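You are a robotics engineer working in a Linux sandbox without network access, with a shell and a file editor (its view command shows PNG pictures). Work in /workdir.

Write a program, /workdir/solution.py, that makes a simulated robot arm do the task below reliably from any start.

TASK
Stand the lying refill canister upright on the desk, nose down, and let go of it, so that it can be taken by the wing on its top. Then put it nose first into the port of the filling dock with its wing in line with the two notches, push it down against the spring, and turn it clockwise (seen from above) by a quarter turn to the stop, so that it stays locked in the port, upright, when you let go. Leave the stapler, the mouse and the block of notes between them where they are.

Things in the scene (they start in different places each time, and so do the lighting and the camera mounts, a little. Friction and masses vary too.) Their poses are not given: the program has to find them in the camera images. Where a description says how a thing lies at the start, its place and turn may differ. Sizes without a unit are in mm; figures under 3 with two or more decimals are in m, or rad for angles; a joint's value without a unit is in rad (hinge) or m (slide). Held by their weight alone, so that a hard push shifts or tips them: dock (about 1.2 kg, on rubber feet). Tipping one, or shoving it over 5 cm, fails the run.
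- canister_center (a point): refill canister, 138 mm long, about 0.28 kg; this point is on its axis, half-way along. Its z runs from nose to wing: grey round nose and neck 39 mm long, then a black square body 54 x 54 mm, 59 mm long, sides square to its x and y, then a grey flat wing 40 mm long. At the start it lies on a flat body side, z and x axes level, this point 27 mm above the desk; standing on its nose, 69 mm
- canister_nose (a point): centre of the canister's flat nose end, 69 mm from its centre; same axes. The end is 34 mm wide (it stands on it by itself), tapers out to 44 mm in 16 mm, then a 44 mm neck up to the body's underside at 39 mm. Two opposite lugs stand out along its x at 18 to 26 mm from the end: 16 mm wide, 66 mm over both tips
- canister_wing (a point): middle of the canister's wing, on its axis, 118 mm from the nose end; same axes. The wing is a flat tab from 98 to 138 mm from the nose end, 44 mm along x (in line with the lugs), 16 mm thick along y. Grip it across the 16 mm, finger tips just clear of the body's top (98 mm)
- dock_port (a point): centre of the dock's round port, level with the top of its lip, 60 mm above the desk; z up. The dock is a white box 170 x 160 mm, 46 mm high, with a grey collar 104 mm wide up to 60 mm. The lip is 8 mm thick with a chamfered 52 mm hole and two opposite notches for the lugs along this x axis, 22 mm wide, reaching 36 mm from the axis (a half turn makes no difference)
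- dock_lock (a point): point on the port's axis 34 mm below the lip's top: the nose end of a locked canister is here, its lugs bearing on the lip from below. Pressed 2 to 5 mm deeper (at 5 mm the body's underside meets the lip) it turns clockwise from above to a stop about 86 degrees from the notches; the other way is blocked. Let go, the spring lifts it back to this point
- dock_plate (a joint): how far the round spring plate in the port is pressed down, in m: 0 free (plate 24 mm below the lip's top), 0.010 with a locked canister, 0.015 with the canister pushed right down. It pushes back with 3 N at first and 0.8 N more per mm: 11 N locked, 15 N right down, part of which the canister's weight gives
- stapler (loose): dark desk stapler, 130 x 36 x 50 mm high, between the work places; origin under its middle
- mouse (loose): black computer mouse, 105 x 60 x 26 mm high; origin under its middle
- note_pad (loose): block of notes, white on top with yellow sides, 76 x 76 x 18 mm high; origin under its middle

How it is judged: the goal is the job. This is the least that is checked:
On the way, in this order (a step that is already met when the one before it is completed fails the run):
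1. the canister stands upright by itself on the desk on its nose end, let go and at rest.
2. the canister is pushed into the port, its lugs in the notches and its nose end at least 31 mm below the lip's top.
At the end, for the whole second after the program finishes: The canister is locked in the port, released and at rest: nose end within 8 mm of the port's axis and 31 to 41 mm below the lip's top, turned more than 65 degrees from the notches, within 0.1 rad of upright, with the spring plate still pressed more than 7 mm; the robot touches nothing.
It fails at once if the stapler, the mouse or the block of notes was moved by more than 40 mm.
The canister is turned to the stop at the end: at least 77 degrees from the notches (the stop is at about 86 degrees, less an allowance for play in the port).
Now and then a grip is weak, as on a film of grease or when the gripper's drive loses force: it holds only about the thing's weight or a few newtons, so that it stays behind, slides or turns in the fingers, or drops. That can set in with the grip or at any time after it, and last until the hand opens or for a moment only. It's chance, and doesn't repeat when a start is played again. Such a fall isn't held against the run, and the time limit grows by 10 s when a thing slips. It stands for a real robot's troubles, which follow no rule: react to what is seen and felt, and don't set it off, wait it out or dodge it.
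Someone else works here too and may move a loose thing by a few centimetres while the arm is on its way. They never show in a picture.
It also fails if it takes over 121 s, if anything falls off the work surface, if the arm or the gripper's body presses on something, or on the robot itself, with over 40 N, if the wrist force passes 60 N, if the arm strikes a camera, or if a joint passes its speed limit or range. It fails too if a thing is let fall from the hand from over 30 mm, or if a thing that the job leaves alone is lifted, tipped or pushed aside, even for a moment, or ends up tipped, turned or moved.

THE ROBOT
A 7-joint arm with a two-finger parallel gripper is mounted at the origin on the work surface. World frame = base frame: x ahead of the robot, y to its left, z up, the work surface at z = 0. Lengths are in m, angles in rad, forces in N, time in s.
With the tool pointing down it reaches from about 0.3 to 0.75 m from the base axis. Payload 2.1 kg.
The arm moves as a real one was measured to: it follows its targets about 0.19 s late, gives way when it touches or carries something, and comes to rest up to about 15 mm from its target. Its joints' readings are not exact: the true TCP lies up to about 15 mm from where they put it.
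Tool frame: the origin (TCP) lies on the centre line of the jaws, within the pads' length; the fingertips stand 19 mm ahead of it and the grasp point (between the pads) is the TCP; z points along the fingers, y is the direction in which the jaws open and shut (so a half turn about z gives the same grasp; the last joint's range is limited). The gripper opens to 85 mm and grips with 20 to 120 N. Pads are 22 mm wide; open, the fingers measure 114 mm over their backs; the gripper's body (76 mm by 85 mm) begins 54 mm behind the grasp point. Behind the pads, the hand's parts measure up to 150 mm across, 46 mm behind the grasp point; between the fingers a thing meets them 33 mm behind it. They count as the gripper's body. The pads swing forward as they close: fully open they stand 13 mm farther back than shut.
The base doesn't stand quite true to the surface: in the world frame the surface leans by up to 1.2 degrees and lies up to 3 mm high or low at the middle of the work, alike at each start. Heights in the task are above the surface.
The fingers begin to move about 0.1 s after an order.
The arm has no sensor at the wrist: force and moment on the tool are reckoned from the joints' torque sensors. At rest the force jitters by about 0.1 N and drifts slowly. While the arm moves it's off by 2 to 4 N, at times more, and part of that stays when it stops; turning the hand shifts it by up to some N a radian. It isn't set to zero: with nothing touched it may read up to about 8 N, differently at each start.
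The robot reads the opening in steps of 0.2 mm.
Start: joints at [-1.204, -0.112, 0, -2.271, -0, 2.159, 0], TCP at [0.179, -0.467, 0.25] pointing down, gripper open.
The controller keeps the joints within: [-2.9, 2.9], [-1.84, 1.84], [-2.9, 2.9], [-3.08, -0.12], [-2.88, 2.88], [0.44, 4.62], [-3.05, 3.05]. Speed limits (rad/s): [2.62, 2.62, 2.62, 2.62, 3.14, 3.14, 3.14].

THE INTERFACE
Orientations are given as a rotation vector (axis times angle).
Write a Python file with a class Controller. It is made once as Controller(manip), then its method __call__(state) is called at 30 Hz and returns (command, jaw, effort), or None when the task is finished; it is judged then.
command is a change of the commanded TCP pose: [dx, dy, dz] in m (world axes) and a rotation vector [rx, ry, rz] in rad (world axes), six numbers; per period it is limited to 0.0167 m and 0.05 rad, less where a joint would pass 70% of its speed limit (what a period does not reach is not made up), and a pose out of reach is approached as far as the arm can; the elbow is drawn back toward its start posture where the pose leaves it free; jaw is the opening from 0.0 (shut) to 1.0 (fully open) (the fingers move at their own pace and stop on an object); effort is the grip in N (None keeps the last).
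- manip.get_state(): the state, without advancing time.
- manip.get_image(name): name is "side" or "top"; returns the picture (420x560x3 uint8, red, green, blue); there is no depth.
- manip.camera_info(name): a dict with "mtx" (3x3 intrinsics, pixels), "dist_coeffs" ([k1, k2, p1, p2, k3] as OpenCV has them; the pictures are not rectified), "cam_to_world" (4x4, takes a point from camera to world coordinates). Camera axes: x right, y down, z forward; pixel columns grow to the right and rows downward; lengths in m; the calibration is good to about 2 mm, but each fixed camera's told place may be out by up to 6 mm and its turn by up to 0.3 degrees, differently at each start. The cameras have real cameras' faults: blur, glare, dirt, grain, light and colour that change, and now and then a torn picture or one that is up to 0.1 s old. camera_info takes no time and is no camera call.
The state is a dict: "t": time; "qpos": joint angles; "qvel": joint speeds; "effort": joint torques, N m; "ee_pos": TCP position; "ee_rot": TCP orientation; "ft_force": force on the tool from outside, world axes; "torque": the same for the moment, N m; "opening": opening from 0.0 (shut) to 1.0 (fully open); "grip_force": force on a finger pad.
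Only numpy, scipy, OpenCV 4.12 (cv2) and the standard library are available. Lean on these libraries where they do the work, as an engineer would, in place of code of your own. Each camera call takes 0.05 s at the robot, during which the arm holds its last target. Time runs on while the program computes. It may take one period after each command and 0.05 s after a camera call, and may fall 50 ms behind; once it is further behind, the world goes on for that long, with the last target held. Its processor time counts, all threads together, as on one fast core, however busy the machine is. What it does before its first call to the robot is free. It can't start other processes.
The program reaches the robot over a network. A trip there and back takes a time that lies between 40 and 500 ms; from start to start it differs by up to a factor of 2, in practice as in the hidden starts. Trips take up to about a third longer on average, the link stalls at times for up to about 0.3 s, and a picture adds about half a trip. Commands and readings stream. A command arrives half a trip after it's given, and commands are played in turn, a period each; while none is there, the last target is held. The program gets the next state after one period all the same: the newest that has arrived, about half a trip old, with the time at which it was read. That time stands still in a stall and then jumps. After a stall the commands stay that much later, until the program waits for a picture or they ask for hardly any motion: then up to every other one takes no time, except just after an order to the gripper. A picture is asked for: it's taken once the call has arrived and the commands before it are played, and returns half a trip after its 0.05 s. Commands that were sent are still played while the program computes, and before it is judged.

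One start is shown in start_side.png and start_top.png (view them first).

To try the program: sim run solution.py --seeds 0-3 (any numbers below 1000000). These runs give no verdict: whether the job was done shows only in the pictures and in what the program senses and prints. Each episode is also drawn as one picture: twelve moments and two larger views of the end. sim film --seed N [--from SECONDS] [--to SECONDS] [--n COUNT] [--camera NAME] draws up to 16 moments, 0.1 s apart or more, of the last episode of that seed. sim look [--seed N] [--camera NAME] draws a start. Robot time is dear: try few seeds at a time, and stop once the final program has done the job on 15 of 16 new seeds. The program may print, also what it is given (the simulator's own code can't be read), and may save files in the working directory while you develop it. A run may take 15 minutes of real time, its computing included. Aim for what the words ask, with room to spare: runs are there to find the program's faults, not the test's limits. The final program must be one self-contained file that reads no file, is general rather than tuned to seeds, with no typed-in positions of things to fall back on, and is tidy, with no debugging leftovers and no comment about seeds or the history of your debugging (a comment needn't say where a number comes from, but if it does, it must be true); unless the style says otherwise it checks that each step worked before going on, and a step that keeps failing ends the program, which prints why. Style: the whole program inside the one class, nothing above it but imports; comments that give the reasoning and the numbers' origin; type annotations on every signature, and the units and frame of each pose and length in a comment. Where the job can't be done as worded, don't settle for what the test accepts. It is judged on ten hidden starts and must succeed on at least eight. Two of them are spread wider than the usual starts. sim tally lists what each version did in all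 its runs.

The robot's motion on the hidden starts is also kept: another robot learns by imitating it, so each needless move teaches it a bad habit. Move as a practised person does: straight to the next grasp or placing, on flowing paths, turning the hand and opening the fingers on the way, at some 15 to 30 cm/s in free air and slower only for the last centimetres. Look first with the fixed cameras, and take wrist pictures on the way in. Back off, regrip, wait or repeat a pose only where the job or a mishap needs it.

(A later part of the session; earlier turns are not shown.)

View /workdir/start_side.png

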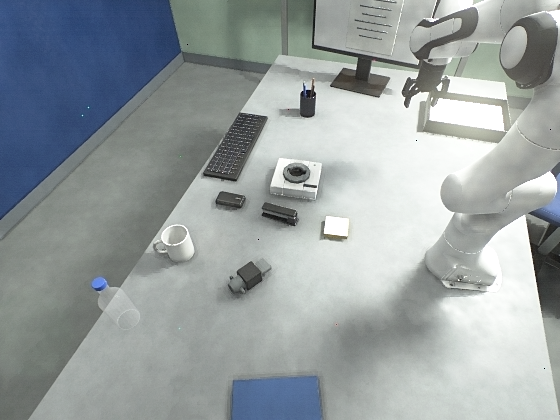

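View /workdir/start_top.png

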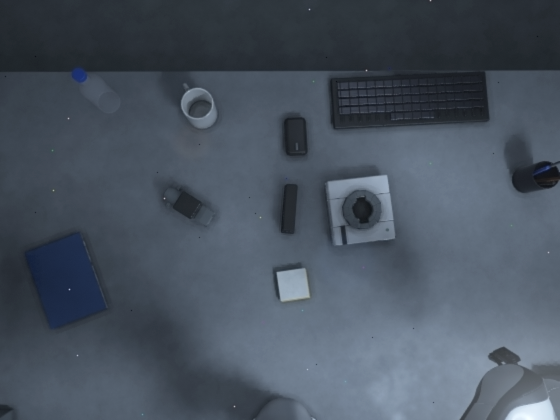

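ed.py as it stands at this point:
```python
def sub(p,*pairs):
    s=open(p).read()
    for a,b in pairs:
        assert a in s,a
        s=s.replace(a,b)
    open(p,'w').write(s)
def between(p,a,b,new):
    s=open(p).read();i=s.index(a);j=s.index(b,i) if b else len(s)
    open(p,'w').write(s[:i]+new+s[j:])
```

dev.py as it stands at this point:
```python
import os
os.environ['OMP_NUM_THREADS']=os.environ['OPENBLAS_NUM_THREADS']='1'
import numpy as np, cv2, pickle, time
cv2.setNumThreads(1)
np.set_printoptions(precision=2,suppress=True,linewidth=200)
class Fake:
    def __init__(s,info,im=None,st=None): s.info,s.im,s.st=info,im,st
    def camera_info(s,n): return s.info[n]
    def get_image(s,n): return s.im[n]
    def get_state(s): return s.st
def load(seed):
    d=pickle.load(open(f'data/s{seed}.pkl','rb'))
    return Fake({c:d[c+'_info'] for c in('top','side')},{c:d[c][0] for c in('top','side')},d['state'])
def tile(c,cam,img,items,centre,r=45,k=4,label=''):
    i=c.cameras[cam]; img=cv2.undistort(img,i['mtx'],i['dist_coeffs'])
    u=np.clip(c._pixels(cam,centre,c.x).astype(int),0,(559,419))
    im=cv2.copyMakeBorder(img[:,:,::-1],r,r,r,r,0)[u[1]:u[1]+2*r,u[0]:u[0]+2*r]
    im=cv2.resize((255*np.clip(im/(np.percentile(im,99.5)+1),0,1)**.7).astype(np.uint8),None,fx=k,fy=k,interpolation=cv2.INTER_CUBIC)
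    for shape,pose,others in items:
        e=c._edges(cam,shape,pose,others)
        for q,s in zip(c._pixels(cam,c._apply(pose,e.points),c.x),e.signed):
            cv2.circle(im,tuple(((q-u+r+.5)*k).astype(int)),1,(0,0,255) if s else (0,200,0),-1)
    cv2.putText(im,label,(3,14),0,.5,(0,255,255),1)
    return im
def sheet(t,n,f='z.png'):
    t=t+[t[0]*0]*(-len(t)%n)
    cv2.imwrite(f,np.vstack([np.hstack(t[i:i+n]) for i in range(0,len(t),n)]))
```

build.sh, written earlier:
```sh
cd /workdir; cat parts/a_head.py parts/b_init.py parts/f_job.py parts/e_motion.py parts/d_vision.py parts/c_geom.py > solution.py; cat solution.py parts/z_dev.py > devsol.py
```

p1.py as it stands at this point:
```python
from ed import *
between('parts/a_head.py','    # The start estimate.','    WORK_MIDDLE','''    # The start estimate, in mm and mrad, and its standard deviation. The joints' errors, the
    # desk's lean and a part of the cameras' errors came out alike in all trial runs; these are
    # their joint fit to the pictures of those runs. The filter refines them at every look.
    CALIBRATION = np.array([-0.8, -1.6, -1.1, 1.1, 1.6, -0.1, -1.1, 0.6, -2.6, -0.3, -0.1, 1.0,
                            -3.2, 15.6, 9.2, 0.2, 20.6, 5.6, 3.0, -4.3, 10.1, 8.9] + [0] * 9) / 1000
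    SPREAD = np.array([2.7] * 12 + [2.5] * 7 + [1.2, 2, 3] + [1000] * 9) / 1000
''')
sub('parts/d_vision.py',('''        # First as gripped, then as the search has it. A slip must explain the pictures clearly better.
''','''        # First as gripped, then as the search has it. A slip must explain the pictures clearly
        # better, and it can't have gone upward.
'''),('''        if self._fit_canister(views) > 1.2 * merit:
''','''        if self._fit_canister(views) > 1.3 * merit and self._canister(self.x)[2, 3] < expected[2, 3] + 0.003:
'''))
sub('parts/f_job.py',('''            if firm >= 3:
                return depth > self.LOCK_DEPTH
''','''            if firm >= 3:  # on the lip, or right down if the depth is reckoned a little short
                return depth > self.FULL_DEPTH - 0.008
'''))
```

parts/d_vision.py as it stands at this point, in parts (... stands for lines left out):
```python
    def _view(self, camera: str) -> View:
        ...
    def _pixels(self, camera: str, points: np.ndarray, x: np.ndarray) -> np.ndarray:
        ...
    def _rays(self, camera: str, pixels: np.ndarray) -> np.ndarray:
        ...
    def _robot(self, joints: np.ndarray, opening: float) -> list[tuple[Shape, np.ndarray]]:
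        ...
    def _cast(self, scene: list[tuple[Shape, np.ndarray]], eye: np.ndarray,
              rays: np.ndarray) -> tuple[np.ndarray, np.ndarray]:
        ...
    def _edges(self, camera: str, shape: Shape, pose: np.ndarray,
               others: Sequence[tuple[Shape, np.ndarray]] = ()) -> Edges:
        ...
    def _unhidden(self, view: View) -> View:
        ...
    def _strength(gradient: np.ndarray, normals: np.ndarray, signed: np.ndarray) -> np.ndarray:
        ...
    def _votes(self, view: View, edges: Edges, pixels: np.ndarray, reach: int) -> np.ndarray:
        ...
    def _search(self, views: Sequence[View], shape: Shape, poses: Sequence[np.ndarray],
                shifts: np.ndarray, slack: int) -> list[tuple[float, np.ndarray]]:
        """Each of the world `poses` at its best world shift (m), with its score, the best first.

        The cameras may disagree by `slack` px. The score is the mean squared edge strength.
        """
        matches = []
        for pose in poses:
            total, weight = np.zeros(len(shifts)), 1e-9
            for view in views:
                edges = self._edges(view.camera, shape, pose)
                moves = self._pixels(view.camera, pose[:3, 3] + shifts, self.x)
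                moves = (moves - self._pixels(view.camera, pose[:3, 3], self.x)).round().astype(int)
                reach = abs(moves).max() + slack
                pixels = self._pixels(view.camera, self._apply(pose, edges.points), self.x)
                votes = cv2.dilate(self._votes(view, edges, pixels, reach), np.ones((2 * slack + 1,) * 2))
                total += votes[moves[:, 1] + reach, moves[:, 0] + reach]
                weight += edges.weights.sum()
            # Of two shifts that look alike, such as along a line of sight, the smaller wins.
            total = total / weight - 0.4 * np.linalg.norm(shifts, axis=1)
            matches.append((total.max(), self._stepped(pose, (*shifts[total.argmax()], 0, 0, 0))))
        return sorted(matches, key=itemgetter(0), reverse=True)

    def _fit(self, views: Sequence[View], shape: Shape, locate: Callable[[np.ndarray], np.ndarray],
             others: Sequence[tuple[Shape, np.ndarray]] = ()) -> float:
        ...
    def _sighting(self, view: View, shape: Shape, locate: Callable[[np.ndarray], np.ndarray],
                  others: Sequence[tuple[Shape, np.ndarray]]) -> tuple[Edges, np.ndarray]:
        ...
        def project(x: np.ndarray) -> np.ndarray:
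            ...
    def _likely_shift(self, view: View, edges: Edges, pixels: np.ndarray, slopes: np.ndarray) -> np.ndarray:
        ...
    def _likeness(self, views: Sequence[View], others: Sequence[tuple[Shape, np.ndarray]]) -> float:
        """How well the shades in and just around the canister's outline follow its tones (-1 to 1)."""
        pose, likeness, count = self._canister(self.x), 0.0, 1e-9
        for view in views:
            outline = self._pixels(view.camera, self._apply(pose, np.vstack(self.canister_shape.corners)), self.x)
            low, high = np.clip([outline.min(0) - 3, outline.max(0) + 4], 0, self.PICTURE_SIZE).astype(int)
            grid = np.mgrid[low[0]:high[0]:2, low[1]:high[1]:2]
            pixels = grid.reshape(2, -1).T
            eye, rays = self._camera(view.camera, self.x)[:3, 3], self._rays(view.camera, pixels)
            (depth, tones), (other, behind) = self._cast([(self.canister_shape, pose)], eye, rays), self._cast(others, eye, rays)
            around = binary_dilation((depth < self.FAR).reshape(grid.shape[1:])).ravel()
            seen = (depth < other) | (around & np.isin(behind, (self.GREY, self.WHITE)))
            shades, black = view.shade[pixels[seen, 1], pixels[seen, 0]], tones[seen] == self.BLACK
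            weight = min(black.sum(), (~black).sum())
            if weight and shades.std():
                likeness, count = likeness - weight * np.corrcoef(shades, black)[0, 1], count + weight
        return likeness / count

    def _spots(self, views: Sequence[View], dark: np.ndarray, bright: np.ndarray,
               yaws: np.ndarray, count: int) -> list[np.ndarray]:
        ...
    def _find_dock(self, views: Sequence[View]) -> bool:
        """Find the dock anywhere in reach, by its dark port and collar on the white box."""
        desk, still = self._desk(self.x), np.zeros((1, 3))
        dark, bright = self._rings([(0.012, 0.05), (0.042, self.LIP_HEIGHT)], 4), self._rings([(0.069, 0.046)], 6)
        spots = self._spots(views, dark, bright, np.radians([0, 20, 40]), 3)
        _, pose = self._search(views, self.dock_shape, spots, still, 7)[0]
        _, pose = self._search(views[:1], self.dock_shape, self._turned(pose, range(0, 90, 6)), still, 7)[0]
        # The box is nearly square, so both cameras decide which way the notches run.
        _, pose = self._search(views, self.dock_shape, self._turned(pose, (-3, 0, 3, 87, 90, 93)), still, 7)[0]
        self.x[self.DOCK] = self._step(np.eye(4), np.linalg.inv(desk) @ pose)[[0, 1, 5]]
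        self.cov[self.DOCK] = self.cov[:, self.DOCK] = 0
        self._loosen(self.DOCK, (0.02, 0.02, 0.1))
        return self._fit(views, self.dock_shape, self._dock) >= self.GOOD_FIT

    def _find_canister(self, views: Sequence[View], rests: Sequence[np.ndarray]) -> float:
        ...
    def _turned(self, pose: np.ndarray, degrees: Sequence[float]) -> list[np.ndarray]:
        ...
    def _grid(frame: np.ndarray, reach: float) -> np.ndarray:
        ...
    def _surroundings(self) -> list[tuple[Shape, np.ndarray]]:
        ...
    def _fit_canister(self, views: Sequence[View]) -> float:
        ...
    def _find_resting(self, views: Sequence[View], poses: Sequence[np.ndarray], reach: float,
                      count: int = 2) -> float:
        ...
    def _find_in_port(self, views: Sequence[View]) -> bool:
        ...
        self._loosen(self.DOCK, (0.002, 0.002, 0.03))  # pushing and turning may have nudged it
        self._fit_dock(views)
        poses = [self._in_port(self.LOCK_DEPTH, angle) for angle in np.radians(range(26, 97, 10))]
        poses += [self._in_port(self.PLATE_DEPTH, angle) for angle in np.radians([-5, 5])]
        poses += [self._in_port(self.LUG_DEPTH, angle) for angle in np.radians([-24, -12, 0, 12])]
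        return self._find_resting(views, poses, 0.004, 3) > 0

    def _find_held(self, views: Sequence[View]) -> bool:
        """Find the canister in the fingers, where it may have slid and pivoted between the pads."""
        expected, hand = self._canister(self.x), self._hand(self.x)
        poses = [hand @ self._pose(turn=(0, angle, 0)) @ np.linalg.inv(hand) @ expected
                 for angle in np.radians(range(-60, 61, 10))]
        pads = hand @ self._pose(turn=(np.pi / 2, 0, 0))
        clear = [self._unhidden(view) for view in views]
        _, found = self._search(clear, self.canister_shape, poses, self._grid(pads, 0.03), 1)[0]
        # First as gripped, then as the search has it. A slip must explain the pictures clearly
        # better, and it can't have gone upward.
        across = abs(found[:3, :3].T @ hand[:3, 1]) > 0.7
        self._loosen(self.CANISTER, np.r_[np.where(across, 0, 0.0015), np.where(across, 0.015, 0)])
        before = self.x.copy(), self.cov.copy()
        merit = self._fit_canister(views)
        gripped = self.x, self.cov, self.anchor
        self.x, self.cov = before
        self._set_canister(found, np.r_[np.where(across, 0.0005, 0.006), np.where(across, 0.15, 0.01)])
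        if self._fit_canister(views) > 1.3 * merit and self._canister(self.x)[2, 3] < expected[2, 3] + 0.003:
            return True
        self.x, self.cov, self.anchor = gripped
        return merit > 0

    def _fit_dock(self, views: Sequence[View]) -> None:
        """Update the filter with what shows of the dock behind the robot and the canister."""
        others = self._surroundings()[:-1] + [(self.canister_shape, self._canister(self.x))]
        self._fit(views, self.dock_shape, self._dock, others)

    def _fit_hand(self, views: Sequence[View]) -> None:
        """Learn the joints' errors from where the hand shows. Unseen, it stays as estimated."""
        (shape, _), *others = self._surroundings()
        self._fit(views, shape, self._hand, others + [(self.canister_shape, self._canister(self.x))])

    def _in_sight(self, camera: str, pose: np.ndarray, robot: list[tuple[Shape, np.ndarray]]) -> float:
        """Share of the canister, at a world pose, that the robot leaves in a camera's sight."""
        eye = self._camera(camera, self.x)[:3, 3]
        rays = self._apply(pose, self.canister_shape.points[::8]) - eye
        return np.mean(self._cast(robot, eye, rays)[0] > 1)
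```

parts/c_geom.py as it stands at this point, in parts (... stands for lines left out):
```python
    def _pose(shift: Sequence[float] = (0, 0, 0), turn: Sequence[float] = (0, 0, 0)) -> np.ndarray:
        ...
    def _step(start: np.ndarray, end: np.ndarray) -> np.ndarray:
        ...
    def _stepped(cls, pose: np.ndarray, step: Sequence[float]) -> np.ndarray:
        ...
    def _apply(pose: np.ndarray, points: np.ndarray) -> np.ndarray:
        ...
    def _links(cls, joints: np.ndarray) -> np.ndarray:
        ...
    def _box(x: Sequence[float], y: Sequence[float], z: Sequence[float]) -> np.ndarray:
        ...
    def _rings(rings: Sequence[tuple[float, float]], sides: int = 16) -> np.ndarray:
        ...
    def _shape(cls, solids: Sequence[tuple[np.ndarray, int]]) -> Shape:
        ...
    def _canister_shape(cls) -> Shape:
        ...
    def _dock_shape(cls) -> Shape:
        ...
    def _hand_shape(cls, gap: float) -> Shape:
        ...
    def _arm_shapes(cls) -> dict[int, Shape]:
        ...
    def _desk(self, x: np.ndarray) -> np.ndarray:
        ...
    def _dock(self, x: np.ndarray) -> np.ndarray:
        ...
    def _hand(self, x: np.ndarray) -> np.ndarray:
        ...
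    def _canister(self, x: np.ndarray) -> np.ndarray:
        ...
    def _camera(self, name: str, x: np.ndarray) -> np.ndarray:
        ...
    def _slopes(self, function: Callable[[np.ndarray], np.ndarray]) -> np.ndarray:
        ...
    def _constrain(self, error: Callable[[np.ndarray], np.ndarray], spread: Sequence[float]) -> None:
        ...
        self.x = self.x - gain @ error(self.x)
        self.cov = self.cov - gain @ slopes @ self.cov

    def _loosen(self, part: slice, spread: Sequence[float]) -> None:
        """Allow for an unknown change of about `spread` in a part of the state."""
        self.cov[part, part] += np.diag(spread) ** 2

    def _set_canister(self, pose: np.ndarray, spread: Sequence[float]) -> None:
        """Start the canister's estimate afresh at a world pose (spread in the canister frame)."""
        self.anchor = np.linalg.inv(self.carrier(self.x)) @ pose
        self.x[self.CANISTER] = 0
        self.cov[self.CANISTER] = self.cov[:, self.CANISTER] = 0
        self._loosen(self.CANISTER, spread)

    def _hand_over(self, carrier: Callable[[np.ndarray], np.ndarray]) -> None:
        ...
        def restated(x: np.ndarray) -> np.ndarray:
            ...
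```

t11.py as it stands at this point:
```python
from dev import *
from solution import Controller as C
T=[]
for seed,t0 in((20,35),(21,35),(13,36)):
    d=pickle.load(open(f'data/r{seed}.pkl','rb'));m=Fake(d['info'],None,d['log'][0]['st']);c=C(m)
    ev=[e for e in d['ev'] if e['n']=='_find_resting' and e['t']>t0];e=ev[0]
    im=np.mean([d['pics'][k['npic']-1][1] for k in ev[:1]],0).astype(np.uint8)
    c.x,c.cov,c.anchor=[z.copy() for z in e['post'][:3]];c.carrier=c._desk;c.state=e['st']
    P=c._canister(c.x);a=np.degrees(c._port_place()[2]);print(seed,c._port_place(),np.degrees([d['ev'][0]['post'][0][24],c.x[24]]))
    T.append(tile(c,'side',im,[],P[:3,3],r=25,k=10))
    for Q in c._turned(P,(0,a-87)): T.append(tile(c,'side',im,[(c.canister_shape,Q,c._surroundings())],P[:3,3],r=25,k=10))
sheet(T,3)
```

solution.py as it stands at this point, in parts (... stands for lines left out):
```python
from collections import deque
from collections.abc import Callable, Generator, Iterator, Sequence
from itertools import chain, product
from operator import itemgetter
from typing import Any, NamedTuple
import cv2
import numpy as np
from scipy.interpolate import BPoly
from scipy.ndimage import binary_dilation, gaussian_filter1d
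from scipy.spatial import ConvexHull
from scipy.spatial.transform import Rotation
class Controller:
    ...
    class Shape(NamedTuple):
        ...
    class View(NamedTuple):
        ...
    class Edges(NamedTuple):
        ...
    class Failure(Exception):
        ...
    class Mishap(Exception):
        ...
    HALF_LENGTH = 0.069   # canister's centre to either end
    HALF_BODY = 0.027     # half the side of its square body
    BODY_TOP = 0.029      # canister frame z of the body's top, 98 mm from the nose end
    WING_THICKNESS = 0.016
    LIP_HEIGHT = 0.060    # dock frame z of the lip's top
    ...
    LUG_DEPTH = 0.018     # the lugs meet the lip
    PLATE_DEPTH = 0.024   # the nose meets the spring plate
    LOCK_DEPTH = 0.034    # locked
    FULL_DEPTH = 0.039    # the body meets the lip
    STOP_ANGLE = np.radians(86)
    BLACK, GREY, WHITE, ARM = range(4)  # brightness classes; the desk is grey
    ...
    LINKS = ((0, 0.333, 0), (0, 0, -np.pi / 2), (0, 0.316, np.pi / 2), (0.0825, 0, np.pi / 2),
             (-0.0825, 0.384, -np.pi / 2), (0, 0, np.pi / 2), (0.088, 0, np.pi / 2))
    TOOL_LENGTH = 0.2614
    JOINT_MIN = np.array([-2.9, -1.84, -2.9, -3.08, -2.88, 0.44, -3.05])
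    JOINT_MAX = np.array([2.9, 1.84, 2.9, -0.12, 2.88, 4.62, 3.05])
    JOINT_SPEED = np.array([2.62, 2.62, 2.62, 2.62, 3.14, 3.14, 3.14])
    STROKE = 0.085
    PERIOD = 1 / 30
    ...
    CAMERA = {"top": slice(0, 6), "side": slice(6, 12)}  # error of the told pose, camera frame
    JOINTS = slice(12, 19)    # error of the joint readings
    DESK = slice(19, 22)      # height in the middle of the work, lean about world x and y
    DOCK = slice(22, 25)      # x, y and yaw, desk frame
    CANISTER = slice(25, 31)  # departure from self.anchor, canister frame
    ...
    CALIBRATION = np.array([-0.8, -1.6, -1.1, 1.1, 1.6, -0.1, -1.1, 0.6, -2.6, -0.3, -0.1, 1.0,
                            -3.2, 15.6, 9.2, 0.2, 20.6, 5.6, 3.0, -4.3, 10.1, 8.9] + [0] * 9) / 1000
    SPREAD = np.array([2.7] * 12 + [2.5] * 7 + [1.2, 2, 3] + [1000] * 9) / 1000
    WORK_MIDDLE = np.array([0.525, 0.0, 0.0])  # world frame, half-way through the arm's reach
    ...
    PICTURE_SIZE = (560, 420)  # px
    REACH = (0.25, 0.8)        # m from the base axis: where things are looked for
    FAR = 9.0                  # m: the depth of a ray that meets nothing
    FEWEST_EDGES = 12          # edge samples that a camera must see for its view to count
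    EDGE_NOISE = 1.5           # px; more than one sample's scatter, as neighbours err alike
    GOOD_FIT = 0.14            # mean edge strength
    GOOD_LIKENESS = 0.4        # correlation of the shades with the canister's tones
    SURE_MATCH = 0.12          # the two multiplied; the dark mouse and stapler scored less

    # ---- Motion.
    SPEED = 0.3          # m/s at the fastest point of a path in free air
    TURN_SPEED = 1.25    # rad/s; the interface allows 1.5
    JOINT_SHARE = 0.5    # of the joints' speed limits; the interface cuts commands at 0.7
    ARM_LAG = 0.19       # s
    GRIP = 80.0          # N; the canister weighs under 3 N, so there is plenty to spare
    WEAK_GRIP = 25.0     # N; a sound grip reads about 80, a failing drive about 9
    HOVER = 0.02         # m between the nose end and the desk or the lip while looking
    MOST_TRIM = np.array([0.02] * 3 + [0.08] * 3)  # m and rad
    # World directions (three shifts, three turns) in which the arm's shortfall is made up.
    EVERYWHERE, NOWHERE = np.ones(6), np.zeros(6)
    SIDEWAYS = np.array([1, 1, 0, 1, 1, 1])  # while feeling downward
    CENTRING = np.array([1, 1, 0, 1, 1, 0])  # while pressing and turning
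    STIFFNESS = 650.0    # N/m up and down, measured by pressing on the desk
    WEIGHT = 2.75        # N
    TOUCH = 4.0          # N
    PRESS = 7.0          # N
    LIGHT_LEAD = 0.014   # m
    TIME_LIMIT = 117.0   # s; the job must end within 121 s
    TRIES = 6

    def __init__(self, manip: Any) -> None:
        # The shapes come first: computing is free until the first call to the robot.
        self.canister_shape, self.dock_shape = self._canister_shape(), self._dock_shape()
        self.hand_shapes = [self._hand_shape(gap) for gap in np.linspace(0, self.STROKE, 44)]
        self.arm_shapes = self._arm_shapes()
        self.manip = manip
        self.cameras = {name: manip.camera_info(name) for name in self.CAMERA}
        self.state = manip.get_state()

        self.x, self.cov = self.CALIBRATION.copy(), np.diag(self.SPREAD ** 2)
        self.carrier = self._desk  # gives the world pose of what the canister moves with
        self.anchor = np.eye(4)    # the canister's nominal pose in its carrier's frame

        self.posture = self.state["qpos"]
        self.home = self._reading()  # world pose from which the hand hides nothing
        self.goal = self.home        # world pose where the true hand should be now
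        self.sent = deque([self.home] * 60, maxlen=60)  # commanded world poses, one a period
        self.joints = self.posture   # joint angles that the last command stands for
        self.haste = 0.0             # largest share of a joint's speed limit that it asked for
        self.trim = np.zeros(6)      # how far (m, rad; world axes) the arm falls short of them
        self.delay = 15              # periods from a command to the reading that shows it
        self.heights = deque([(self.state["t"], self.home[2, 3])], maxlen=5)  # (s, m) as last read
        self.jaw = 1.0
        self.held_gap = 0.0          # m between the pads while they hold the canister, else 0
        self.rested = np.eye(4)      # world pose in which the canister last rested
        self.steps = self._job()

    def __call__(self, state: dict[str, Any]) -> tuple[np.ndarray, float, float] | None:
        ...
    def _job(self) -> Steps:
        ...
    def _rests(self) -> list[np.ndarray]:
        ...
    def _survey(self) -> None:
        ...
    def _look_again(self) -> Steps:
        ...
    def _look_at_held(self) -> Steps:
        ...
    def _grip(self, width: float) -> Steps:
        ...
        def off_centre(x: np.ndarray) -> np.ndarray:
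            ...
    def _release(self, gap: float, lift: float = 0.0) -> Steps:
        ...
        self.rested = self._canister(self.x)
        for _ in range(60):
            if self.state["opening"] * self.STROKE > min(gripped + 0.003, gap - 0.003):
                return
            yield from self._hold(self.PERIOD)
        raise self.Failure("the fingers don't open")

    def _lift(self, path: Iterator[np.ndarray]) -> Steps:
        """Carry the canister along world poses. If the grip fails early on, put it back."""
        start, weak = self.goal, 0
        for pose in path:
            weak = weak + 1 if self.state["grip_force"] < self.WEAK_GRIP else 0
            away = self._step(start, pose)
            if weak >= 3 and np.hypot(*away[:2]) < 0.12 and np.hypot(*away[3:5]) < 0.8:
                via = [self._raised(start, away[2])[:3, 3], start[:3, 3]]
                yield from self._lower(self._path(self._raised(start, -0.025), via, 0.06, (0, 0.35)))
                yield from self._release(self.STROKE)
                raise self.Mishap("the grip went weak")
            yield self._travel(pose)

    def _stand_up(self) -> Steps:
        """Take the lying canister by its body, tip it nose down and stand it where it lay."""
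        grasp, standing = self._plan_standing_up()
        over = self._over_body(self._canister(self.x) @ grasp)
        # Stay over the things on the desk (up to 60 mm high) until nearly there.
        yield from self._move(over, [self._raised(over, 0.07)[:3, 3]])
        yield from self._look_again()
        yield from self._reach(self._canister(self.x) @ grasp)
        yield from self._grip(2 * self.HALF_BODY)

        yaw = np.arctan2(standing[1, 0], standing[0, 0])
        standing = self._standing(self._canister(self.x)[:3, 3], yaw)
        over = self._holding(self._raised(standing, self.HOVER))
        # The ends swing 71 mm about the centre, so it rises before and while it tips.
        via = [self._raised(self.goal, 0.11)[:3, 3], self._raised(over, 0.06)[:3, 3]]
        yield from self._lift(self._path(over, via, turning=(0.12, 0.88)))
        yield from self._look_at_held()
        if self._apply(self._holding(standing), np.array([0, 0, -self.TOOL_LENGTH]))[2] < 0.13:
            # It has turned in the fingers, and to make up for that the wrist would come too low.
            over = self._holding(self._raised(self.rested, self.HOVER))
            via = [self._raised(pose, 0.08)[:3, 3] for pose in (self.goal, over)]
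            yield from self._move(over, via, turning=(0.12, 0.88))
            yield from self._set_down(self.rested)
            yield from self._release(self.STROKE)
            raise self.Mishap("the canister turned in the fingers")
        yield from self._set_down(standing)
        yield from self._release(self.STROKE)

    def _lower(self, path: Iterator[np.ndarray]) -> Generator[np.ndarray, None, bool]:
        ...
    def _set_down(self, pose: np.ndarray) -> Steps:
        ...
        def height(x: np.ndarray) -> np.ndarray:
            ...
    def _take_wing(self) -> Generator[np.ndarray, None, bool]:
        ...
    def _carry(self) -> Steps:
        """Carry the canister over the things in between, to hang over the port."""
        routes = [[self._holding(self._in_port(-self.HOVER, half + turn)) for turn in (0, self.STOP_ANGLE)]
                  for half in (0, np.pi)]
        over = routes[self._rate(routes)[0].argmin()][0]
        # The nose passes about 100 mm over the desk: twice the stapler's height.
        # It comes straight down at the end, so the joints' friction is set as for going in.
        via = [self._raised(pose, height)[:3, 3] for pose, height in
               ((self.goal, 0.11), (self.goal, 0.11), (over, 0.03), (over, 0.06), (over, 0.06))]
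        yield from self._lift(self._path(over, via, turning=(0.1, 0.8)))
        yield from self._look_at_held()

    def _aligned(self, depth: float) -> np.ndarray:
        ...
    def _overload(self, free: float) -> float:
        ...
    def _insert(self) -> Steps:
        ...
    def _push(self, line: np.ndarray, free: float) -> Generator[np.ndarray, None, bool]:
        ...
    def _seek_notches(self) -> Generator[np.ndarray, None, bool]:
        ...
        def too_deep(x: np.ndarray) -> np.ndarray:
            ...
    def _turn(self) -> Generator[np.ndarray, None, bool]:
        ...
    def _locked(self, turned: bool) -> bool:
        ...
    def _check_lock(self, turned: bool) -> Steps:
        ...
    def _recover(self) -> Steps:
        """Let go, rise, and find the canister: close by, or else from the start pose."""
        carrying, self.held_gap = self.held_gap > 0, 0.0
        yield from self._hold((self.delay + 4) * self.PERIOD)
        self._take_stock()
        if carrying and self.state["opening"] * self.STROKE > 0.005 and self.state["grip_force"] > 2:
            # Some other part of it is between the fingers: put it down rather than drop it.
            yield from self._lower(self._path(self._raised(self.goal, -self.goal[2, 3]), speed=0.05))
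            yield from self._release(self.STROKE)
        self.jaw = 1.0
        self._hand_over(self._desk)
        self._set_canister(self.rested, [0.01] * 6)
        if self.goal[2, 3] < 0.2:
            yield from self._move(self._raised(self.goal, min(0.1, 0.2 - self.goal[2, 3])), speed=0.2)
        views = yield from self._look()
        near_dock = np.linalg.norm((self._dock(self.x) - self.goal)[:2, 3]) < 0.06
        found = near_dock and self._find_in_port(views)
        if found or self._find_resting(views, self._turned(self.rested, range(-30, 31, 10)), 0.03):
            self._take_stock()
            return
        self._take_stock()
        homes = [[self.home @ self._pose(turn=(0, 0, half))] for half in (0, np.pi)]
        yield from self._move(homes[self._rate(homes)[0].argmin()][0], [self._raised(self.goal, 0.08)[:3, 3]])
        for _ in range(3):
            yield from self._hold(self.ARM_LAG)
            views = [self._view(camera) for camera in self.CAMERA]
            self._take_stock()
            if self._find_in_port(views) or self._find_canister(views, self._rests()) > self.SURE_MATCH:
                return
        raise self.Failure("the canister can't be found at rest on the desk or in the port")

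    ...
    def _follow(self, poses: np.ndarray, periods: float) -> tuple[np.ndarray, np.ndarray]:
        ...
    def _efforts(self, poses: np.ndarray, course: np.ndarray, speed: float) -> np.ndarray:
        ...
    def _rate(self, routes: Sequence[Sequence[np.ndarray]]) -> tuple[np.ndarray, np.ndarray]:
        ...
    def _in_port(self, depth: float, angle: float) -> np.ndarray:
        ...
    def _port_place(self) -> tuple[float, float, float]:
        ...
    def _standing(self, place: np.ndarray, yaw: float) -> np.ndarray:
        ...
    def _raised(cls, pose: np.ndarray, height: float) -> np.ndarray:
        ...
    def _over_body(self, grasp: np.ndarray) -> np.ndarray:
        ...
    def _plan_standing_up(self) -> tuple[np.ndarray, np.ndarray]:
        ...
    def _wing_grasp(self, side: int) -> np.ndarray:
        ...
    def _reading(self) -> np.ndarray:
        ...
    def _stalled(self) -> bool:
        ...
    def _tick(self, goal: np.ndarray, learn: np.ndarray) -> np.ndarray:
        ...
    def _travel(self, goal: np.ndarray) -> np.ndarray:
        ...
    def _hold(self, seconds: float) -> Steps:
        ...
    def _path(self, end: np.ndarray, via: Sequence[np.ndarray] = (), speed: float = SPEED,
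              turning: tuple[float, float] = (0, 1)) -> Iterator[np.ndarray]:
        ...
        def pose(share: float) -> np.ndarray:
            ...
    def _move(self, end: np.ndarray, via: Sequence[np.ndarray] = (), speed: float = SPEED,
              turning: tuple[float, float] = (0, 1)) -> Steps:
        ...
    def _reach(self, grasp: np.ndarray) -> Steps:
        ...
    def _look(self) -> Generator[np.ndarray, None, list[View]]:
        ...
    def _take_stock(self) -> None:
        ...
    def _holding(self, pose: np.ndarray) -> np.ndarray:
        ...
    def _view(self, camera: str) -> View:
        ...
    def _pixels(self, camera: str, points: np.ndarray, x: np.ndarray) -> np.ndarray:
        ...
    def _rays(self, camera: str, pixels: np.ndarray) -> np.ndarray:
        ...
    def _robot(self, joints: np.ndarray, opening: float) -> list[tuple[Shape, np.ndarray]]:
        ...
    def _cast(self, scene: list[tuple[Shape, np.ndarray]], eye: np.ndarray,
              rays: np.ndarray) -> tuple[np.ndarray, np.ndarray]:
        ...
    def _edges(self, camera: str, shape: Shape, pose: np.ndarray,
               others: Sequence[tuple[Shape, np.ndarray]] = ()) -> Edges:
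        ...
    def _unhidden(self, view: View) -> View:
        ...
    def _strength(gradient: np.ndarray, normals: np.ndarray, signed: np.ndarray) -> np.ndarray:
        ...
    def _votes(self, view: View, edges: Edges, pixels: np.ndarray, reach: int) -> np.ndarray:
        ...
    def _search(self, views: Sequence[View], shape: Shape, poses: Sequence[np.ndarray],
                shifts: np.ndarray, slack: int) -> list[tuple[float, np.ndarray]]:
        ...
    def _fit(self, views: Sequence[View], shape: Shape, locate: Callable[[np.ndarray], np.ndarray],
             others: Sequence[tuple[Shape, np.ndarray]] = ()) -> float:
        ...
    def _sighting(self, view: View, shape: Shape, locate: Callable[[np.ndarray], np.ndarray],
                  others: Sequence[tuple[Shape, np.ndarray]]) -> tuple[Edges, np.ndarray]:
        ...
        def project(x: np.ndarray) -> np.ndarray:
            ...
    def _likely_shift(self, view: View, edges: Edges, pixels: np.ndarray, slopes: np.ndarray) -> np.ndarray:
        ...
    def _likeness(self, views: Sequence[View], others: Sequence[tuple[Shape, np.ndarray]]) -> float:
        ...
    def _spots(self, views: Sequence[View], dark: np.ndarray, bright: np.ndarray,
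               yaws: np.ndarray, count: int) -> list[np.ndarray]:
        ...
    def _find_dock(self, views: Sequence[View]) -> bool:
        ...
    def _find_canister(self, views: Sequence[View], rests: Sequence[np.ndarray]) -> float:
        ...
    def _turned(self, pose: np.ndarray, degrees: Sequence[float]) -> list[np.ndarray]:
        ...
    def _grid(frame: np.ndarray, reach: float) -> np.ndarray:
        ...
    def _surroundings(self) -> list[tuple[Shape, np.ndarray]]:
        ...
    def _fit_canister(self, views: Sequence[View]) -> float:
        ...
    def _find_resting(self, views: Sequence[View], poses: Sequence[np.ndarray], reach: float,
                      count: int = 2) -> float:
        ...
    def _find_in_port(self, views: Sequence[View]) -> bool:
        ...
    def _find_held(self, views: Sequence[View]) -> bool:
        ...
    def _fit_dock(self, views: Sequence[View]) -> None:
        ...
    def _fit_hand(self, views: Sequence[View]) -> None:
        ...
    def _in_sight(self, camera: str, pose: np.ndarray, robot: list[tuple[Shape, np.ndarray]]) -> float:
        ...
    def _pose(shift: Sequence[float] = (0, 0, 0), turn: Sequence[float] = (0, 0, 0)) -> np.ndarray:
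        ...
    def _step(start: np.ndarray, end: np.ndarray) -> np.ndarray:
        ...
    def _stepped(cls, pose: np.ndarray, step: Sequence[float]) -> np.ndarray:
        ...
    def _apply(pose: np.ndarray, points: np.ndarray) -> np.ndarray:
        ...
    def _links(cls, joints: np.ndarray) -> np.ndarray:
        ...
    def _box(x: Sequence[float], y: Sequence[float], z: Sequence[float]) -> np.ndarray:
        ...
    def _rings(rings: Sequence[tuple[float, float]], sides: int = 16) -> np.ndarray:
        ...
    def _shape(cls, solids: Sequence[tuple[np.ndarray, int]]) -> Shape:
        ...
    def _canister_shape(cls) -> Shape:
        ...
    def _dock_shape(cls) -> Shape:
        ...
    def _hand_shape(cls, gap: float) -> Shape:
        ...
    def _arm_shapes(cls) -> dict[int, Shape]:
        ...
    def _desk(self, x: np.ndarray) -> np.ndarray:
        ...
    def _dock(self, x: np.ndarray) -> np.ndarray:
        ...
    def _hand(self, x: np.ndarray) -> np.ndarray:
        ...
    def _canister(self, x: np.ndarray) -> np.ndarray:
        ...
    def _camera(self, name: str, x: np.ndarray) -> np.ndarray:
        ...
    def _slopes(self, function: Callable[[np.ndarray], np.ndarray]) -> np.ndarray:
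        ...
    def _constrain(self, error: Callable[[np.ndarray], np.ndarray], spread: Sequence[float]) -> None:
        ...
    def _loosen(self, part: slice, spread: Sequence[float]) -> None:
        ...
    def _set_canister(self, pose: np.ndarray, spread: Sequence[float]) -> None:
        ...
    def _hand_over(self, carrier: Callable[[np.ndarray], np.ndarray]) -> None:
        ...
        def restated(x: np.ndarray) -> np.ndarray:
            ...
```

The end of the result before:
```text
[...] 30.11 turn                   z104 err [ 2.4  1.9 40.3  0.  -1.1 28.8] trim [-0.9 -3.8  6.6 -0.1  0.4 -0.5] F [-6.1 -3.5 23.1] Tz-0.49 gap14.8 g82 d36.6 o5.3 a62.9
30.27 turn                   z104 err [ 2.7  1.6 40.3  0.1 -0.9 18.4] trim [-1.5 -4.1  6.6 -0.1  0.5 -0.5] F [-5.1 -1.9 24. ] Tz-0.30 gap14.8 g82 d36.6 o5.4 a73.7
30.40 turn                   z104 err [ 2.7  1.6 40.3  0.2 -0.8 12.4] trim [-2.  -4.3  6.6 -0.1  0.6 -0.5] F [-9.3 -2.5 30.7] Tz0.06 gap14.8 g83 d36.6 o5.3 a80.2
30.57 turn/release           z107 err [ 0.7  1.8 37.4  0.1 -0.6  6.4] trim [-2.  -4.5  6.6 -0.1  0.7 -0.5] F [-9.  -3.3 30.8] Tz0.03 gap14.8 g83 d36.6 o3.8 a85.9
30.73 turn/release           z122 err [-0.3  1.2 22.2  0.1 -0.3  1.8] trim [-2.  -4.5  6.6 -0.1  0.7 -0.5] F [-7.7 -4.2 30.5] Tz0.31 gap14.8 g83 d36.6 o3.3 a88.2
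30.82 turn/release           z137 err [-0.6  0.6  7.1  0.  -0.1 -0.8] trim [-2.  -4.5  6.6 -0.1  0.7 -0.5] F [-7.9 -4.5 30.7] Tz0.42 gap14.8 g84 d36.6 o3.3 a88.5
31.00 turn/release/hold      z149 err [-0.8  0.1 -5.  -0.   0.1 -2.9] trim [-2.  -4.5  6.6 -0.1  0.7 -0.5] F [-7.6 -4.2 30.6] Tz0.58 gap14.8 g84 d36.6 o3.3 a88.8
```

```bash
cd /workdir && cat > p1.py <<'EOF'
from ed import *
J='parts/f_job.py'
between(J,'    def _lift(','    def _stand_up','''    def _lift(self, pose: np.ndarray, via: Sequence[np.ndarray], turning: tuple[float, float]) -> Steps:
        """Carry the gripped canister to a world pose; `via` and `turning` are as for _path.

        If the grip goes weak while it is still near where it rested, put it back and grip anew.
        """
        for _ in range(self.TRIES):
            start, rested, width, weak = self.goal, self.rested, self.held_gap, 0
            for goal in self._path(self._holding(pose), via, turning=turning):
                weak = weak + 1 if self.state["grip_force"] < self.WEAK_GRIP else 0
                away = self._step(start, goal)
                if weak >= 3 and np.hypot(*away[:2]) < 0.12 and np.hypot(*away[3:5]) < 0.8:
                    break
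                yield self._travel(goal)
            else:
                return
            print(f"At {self.state['t']:.1f} s the grip went weak.")
            back = [self._raised(start, away[2])[:3, 3], start[:3, 3]]
            yield from self._lower(self._path(self._raised(start, -0.03), back, 0.05, (0, 0.35)))
            yield from self._release(min(width + 0.02, self.STROKE))
            # It may have slid down in the fingers, but it has come to rest as before.
            shift = self._step(rested, self.rested) * (1, 1, 0, 0, 0, 0)
            self._set_canister(self._stepped(rested, shift), [0.002] * 3 + [0.01] * 3)
            yield from self._reach(self._stepped(start, shift))
            yield from self._grip(width)
        raise self.Failure("the grip keeps going weak")

''')
sub(J,('''        over = self._holding(self._raised(standing, self.HOVER))
        # The ends swing 71 mm about the centre, so it rises before and while it tips.
        via = [self._raised(self.goal, 0.11)[:3, 3], self._raised(over, 0.06)[:3, 3]]
        yield from self._lift(self._path(over, via, turning=(0.12, 0.88)))
''','''        # The ends swing 71 mm about the centre, so it rises before and while it tips.
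        via = [self._raised(self.goal, 0.11)[:3, 3], self._raised(self._holding(standing), 0.08)[:3, 3]]
        yield from self._lift(self._raised(standing, self.HOVER), via, (0.12, 0.88))
'''),('''        routes = [[self._holding(self._in_port(-self.HOVER, half + turn)) for turn in (0, self.STOP_ANGLE)]
                  for half in (0, np.pi)]
        over = routes[self._rate(routes)[0].argmin()][0]
''','''        routes = [[self._holding(self._in_port(-self.HOVER, half + turn)) for turn in (0, self.STOP_ANGLE)]
                  for half in (0, np.pi)]
        half_turns = self._rate(routes)[0].argmin()
        over = routes[half_turns][0]
'''),('''self._lift(self._path(over, via, turning=(0.1, 0.8)))''','''self._lift(self._in_port(-self.HOVER, half_turns * np.pi), via, (0.1, 0.8))'''))
between('parts/b_init.py','    # ---- Motion.','    def __init__','''    # ---- Motion.
    SPEED = 0.3        # m/s at the fastest point of a path in free air
    TURN_SPEED = 1.25  # rad/s; the interface allows 1.5
    JOINT_SHARE = 0.5  # of the joints' speed limits; the interface cuts commands at 0.7
    ARM_LAG = 0.19     # s, from the robot's description
    HOVER = 0.02       # m between the nose end and the desk or the lip while looking
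    # Most that a command may lead the arm by to make up for its shortfall (m and rad). The arm
    # is described as resting up to 15 mm from its target.
    MOST_TRIM = np.array([0.02] * 3 + [0.08] * 3)
    # World directions (three shifts, three turns) in which that shortfall is learned.
    EVERYWHERE, NOWHERE = np.ones(6), np.zeros(6)
    SIDEWAYS = np.array([1, 1, 0, 1, 1, 1])  # while feeling downward
    CENTRING = np.array([1, 1, 0, 1, 1, 0])  # while pressing and turning

    # ---- Forces.
    GRIP = 80.0         # N; the canister weighs under 3 N, so there is plenty to spare
    WEAK_GRIP = 25.0    # N; a sound grip reads about 80, a failing drive about 10
    WEIGHT = 2.75       # N, the canister's 0.28 kg
    TOUCH = 4.0         # N that mean contact: motion alone shifts the reading by 2 to 4 N
    PRESS = 7.0         # N beyond the spring's force that mean the way down is blocked
    STIFFNESS = 650.0   # N/m of the arm up and down, measured by pressing on the desk
    LIGHT_LEAD = 0.014  # m by which a command lies too deep to press with about 7 N

    TIME_LIMIT = 117.0  # s; the job must end within 121 s
    TRIES = 6           # a try takes 10 to 30 s, so more would rarely fit into that time

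''')
sub('parts/b_init.py',('''self.posture = self.state["qpos"]
''','''self.posture = self.state["qpos"]  # rad; the robot draws its elbow back toward these
'''),('self.jaw = 1.0\n','self.jaw = 1.0               # ordered opening, as a share of the stroke\n'))
EOF
python3 p1.py; sh build.sh; awk 'length>110{print FILENAME":"FNR": "$0}' parts/[a-f]*; python3 -m pyflakes solution.py; sed -n 28,75p parts/a_head.py
```

```text
parts/d_vision.py:53:         facing = np.einsum("nkd,nd->nk", shape.faces, self._apply(np.linalg.inv(pose), eye) - shape.points) > 0
parts/d_vision.py:141:                 shift = self._likely_shift(view, edges, pixels, slopes.mean(0)) if round_ == 0 else np.zeros(2)
parts/d_vision.py:172:         doubt = np.einsum("ni,ij,nj->n", shifts, np.linalg.inv(slopes @ self.cov @ slopes.T + np.eye(2)), shifts)
parts/d_vision.py:180:             outline = self._pixels(view.camera, self._apply(pose, np.vstack(self.canister_shape.corners)), self.x)
parts/d_vision.py:185:             (depth, tones), (other, behind) = self._cast([(self.canister_shape, pose)], eye, rays), self._cast(others, eye, rays)
parts/d_vision.py:204:             lens = self.cameras[view.camera]["mtx"] @ (np.linalg.inv(self._camera(view.camera, self.x)) @ desk)[:3]
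parts/d_vision.py:208:                 shades.append(cv2.warpPerspective(view.shade, warp, xs.shape[::-1], borderMode=cv2.BORDER_REPLICATE,
parts/d_vision.py:220:         dark, bright = self._rings([(0.012, 0.05), (0.042, self.LIP_HEIGHT)], 4), self._rings([(0.069, 0.046)], 6)
parts/d_vision.py:225:         _, pose = self._search(views, self.dock_shape, self._turned(pose, (-3, 0, 3, 87, 90, 93)), still, 7)[0]
parts/d_vision.py:262:         return self._robot(self.state["qpos"], self.state["opening"]) + [(self.dock_shape, self._dock(self.x))]
parts/e_motion.py:151:         motion = self._step(self.sent[-self.delay - 6], self.sent[-self.delay + 3]) * lever * learn / (9 * self.PERIOD)
parts/e_motion.py:156:         command = self._step(self.sent[-1], self._stepped(goal, self._step(self._hand(self.x), reading) + self.trim))
parts/e_motion.py:228:         sights = {camera: self._in_sight(camera, pose, self._robot(self.joints, self.jaw)) for camera in self.CAMERA}
parts/e_motion.py:229:         views = [self._view(camera) for camera, sight in sights.items() if sight >= min(0.25, max(sights.values()))]
parts/f_job.py:361:         print(f"Locked at {self.state['t']:.1f} s; the cameras read a turn of {np.degrees(angle):.0f} degrees.")
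    with what contacts prove (the canister is centred in the jaws, it rests on the desk).
    """

    class Shape(NamedTuple):
        """Convex solids, with sample points on their edges (m, the thing's own frame)."""
        corners: list[np.ndarray]  # vertices of each solid
        tones: np.ndarray          # brightness class of each solid
        planes: np.ndarray         # faces: outward normal and offset
        first: np.ndarray          # index of each solid's first face
        points: np.ndarray         # edge samples
        along: np.ndarray          # direction of the edge at each sample
        faces: np.ndarray          # normals of the two faces that meet at each sample

    class View(NamedTuple):
        """One rectified picture."""
        camera: str
        gradient: np.ndarray  # about 1 long on a clear edge
        shade: np.ndarray     # logarithm of the brightness

    class Edges(NamedTuple):
        """The edge samples of a thing that one camera should see."""
        points: np.ndarray   # m, the thing's own frame
        normals: np.ndarray  # unit vectors in the picture, toward the brighter side
        signed: np.ndarray   # False where either side may be the brighter one
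        weights: np.ndarray

    class Failure(Exception):
        """A step keeps failing, so the program ends."""

    class Mishap(Exception):
        """A step went wrong in a way that looking again and repeating it can mend."""

    Steps = Generator[np.ndarray, None, Any]  # yields one command a period

    # ---- The things (m), from the task's description.
    HALF_LENGTH = 0.069   # canister's centre to either end
    HALF_BODY = 0.027     # half the side of its square body
    BODY_TOP = 0.029      # canister frame z of the body's top, 98 mm from the nose end
    WING_THICKNESS = 0.016
    LIP_HEIGHT = 0.060    # dock frame z of the lip's top
    # Depths of the nose end below the lip's top.
    LUG_DEPTH = 0.018     # the lugs meet the lip
    PLATE_DEPTH = 0.024   # the nose meets the spring plate
    LOCK_DEPTH = 0.034    # locked
    FULL_DEPTH = 0.039    # the body meets the lip
    STOP_ANGLE = np.radians(86)
    BLACK, GREY, WHITE, ARM = range(4)  # brightness classes; the desk is grey
```

```bash
cd /workdir && cat > p1.py <<'EOF'
from ed import *
V='parts/d_vision.py'
between(V,'    def _fit_dock','    def _fit_hand','''    def _fit_dock(self, views: Sequence[View]) -> None:
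        """Update the filter with what shows of the dock behind the robot and the canister.

        If it fits less than half as well as in the open, it may have been shoved a few centimetres.
        """
        others = self._surroundings()[:-1] + [(self.canister_shape, self._canister(self.x))]
        before = self.x.copy(), self.cov.copy()
        fit = self._fit(views, self.dock_shape, self._dock, others)
        if fit < 2 * self.GOOD_FIT:
            unmoved, (self.x, self.cov) = (self.x, self.cov), before
            poses = self._turned(self._dock(self.x), range(-15, 16, 5))
            clear, shifts = [self._unhidden(view) for view in views], self._grid(self._desk(self.x), 0.05)
            self._set_dock(self._search(clear, self.dock_shape, poses, shifts, 1)[0][1])
            if self._fit(views, self.dock_shape, self._dock, others) < max(1.5 * fit, 2 * self.GOOD_FIT):
                self.x, self.cov = unmoved

''')
sub(V,('''        self.x[self.DOCK] = self._step(np.eye(4), np.linalg.inv(desk) @ pose)[[0, 1, 5]]
        self.cov[self.DOCK] = self.cov[:, self.DOCK] = 0
        self._loosen(self.DOCK, (0.02, 0.02, 0.1))
''','''        self._set_dock(pose)
'''),('''        desk, still = self._desk(self.x), np.zeros((1, 3))
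        dark, bright = self._rings([(0.012, 0.05), (0.042, self.LIP_HEIGHT)], 4), self._rings([(0.069, 0.046)], 6)
''','''        dark = self._rings([(0.012, 0.05), (0.042, self.LIP_HEIGHT)], 4)
        bright, still = self._rings([(0.069, 0.046)], 6), np.zeros((1, 3))
'''),('''        _, pose = self._search(views, self.dock_shape, self._turned(pose, (-3, 0, 3, 87, 90, 93)), still, 7)[0]
''','''        poses = self._turned(pose, (-3, 0, 3, 87, 90, 93))
        _, pose = self._search(views, self.dock_shape, poses, still, 7)[0]
'''),('''        facing = np.einsum("nkd,nd->nk", shape.faces, self._apply(np.linalg.inv(pose), eye) - shape.points) > 0
''','''        to_eye = self._apply(np.linalg.inv(pose), eye) - shape.points
        facing = np.einsum("nkd,nd->nk", shape.faces, to_eye) > 0
'''),('''                shift = self._likely_shift(view, edges, pixels, slopes.mean(0)) if round_ == 0 else np.zeros(2)
''','''                shift = np.zeros(2) if round_ else self._likely_shift(view, edges, pixels, slopes.mean(0))
'''),('''        doubt = np.einsum("ni,ij,nj->n", shifts, np.linalg.inv(slopes @ self.cov @ slopes.T + np.eye(2)), shifts)
''','''        certainty = np.linalg.inv(slopes @ self.cov @ slopes.T + np.eye(2))
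        doubt = np.einsum("ni,ij,nj->n", shifts, certainty, shifts)
'''),('''        for view in views:
            outline = self._pixels(view.camera, self._apply(pose, np.vstack(self.canister_shape.corners)), self.x)
''','''        corners = self._apply(pose, np.vstack(self.canister_shape.corners))
        for view in views:
            outline = self._pixels(view.camera, corners, self.x)
'''),('''            (depth, tones), (other, behind) = self._cast([(self.canister_shape, pose)], eye, rays), self._cast(others, eye, rays)
''','''            depth, tones = self._cast([(self.canister_shape, pose)], eye, rays)
            other, behind = self._cast(others, eye, rays)
'''),('''            lens = self.cameras[view.camera]["mtx"] @ (np.linalg.inv(self._camera(view.camera, self.x)) @ desk)[:3]
            shades = []
''','''            to_camera = np.linalg.inv(self._camera(view.camera, self.x)) @ desk
            lens, shades = self.cameras[view.camera]["mtx"] @ to_camera[:3], []
'''),('''xs.shape[::-1], borderMode=cv2.BORDER_REPLICATE,
''','''xs.shape[::-1],
                                                  borderMode=cv2.BORDER_REPLICATE,
'''),('''        return self._robot(self.state["qpos"], self.state["opening"]) + [(self.dock_shape, self._dock(self.x))]
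''','''        robot = self._robot(self.state["qpos"], self.state["opening"])
        return robot + [(self.dock_shape, self._dock(self.x))]
'''))
sub('parts/c_geom.py',('''    def _set_canister(''','''    def _set_dock(self, pose: np.ndarray) -> None:
        """Start the dock's estimate afresh at a rough world pose."""
        self.x[self.DOCK] = self._step(np.eye(4), np.linalg.inv(self._desk(self.x)) @ pose)[[0, 1, 5]]
        self.cov[self.DOCK] = self.cov[:, self.DOCK] = 0
        self._loosen(self.DOCK, (0.02, 0.02, 0.1))

    def _set_canister('''))
sub('parts/e_motion.py',('''        motion = self._step(self.sent[-self.delay - 6], self.sent[-self.delay + 3]) * lever * learn / (9 * self.PERIOD)
''','''        motion = self._step(self.sent[-self.delay - 6], self.sent[-self.delay + 3]) / (9 * self.PERIOD)
        motion *= lever * learn
'''),('''        command = self._step(self.sent[-1], self._stepped(goal, self._step(self._hand(self.x), reading) + self.trim))
''','''        misreading = self._step(self._hand(self.x), reading)
        command = self._step(self.sent[-1], self._stepped(goal, misreading + self.trim))
'''),('''        pose = self.goal @ np.linalg.inv(self._hand(self.x)) @ self._canister(self.x) if self.held_gap \\
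            else self._canister(self.x)
        sights = {camera: self._in_sight(camera, pose, self._robot(self.joints, self.jaw)) for camera in self.CAMERA}
        views = [self._view(camera) for camera, sight in sights.items() if sight >= min(0.25, max(sights.values()))]
''','''        pose, robot = self._canister(self.x), self._robot(self.joints, self.jaw)
        if self.held_gap:  # the reading is late: the hand will be at its goal for the picture
            pose = self.goal @ np.linalg.inv(self._hand(self.x)) @ pose
        sights = {camera: self._in_sight(camera, pose, robot) for camera in self.CAMERA}
        enough = min(0.25, max(sights.values()))
        views = [self._view(camera) for camera, sight in sights.items() if sight >= enough]
'''))
sub('parts/f_job.py',('''the cameras read a turn of {np.degrees(angle):.0f} degrees.''','''the cameras read {np.degrees(angle):.0f} degrees.'''))
EOF
python3 p1.py; sh build.sh; cat > t18.py <<'EOF'
from dev import *
from solution import Controller as C
np.set_printoptions(precision=1);rng=np.random.default_rng(0)
for seed in (13,16,20,21,22,23,24,25,26,27,29,30,31,32,33):
    d=pickle.load(open(f'data/r{seed}.pkl','rb'));m=Fake(d['info'],None,d['log'][0]['st']);c=C(m);o=[]
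    f0=c._fit;F=[]
    def fit(*a):
        F.append(f0(*a));return F[-1]
    c._fit=fit
    for e in [e for e in d['ev'] if e['n']=='_find_held']:
      for moved in (0,1):
        c.x,c.cov,c.anchor=[z.copy() for z in e['pre'][:3]];c.carrier=c._hand;m.st=c.state=e['st'];c.held_gap=.015
        m.im={n:im for n,im,_ in d['pics'][e['npic']-len(e['cams']):e['npic']]};x0=c.x[22:25].copy()
        a=rng.uniform(0,7);c.x[22:25]+=moved*np.r_[rng.uniform(.012,.035)*np.array([np.cos(a),np.sin(a)]),rng.uniform(-.15,.15)]
        F.clear();t=time.time();c._fit_dock([c._view(n) for n in e['cams']]);o.append('%s %s %.2fs'%(['%.2f'%f for f in F],(c.x[22:25]-x0)*[1e3,1e3,57],time.time()-t))
    print(seed,' | '.join(o).replace("'",''))
EOF
python3 t18.py
```

```text
13 [0.44] [ 0.1 -0.1  0. ] 0.09s | [0.03, 0.44] [ 0.2 -0.1  0.1] 0.24s | [0.43] [ 0.  -0.2 -0. ] 0.04s | [0.03, 0.43] [-0.1 -1.2 -0. ] 0.11s
16 [0.49] [ 0.2 -0.2  0. ] 0.10s | [0.03, 0.49] [ 0.2 -0.2  0.1] 0.28s | [0.44] [ 0.1 -0.2  0. ] 0.04s | [0.05, 0.44] [ 0.4 -1.   0.2] 0.12s
20 [0.49] [-0.1  0.1 -0. ] 0.08s | [0.03, 0.49] [ -0.    0.1 358.1] 0.27s | [0.41] [-0.  -0.1  0. ] 0.05s | [0.09, 0.41] [-0.5 -1.   0.4] 0.12s
21 [0.46] [ 0.2 -0.2 -0. ] 0.09s | [0.07, 0.46] [ 0.2 -0.1 -0. ] 0.35s | [0.40] [ 0.1 -0.1 -0. ] 0.05s | [0.09, 0.40] [ 0.1 -0.6 -0.2] 0.17s
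22 [0.45] [-0.1  0.2 -0. ] 0.09s | [0.10, 0.45] [ 0.  -0.1 -0.2] 0.30s | [0.45] [-0.  -0.1  0. ] 0.05s | [0.09, 0.45] [-0.1 -0.4 -0. ] 0.13s
23 [0.52] [ 0.1 -0.1 -0. ] 0.08s | [0.07, 0.51] [ 0.1 -0.  -0.1] 0.30s | [0.50] [ 0.  -0.1 -0. ] 0.04s | [0.06, 0.50] [-0.2 -0.4 -0.1] 0.15s
24 [0.50] [ 0.1 -0.2 -0. ] 0.10s | [0.06, 0.50] [  0.2  -0.1 358.1] 0.31s | [0.41] [ 0.  -0.1 -0. ] 0.04s | [0.05, 0.41] [-0.3 -0.9  0.1] 0.11s
25 [0.48] [ 0.2 -0.2 -0. ] 0.07s | [0.09, 0.48] [ 0.3 -0.1 -0. ] 0.26s | [0.47] [ 0.2 -0.2 -0. ] 0.04s | [0.07, 0.48] [ 0.3 -0.5 -0.5] 0.10s
26 [0.47] [ 0.  -0.1  0. ] 0.09s | [0.03, 0.47] [-0.  -0.1 -0. ] 0.33s | [0.38] [-0. -0. -0.] 0.04s | [0.06, 0.39] [-0.4  0.1 -0.2] 0.12s
27 [0.57] [-0.   0.1  0. ] 0.04s | [0.04, 0.57] [0.1 0.2 0. ] 0.13s | [0.51] [-0.1 -0.1  0. ] 0.07s | [0.03, 0.52] [-0.3 -0.7  0.4] 0.22s | [0.45] [ 0.  -0.1 -0. ] 0.04s | [0.07, 0.45] [-0.2 -0.4 -0.1] 0.10s
29 [0.51] [ 0.2  0.  -0. ] 0.10s | [0.03, 0.51] [0.2 0.1 0. ] 0.42s | [0.49] [ 0.1  0.  -0. ] 0.09s | [0.12, 0.48] [ 0.4  0.1 -0.2] 0.33s
30 [0.52] [ 0.  0. -0.] 0.08s | [0.04, 0.52] [-0.   0.1 -0. ] 0.31s | [0.54] [ 0. -0. -0.] 0.04s | [0.07, 0.54] [-0.1 -0.  -0.1] 0.15s
31 [0.40] [0.  0.3 0. ] 0.08s | [0.12, 0.40] [ 0.1  0.3 -0. ] 0.28s | [0.25, 0.26] [-0.2 -0.1 -0. ] 0.12s | [0.05, 0.26] [19.   8.4 -1.2] 0.12s
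32 [0.53] [ 0.  -0.2 -0. ] 0.07s | [0.04, 0.53] [ 0.1 -0.2 -0. ] 0.22s | [0.41] [ 0.  -0.1 -0. ] 0.04s | [0.06, 0.42] [-0.2 -0.9 -0.1] 0.10s
33 [0.49] [-0.   0.2 -0. ] 0.07s | [0.03, 0.51] [-0.2  0.2 -0. ] 0.26s | [0.44] [-0.  -0.2 -0. ] 0.04s | [0.10, 0.44] [-0.4 -1.  -0.2] 0.11s
```

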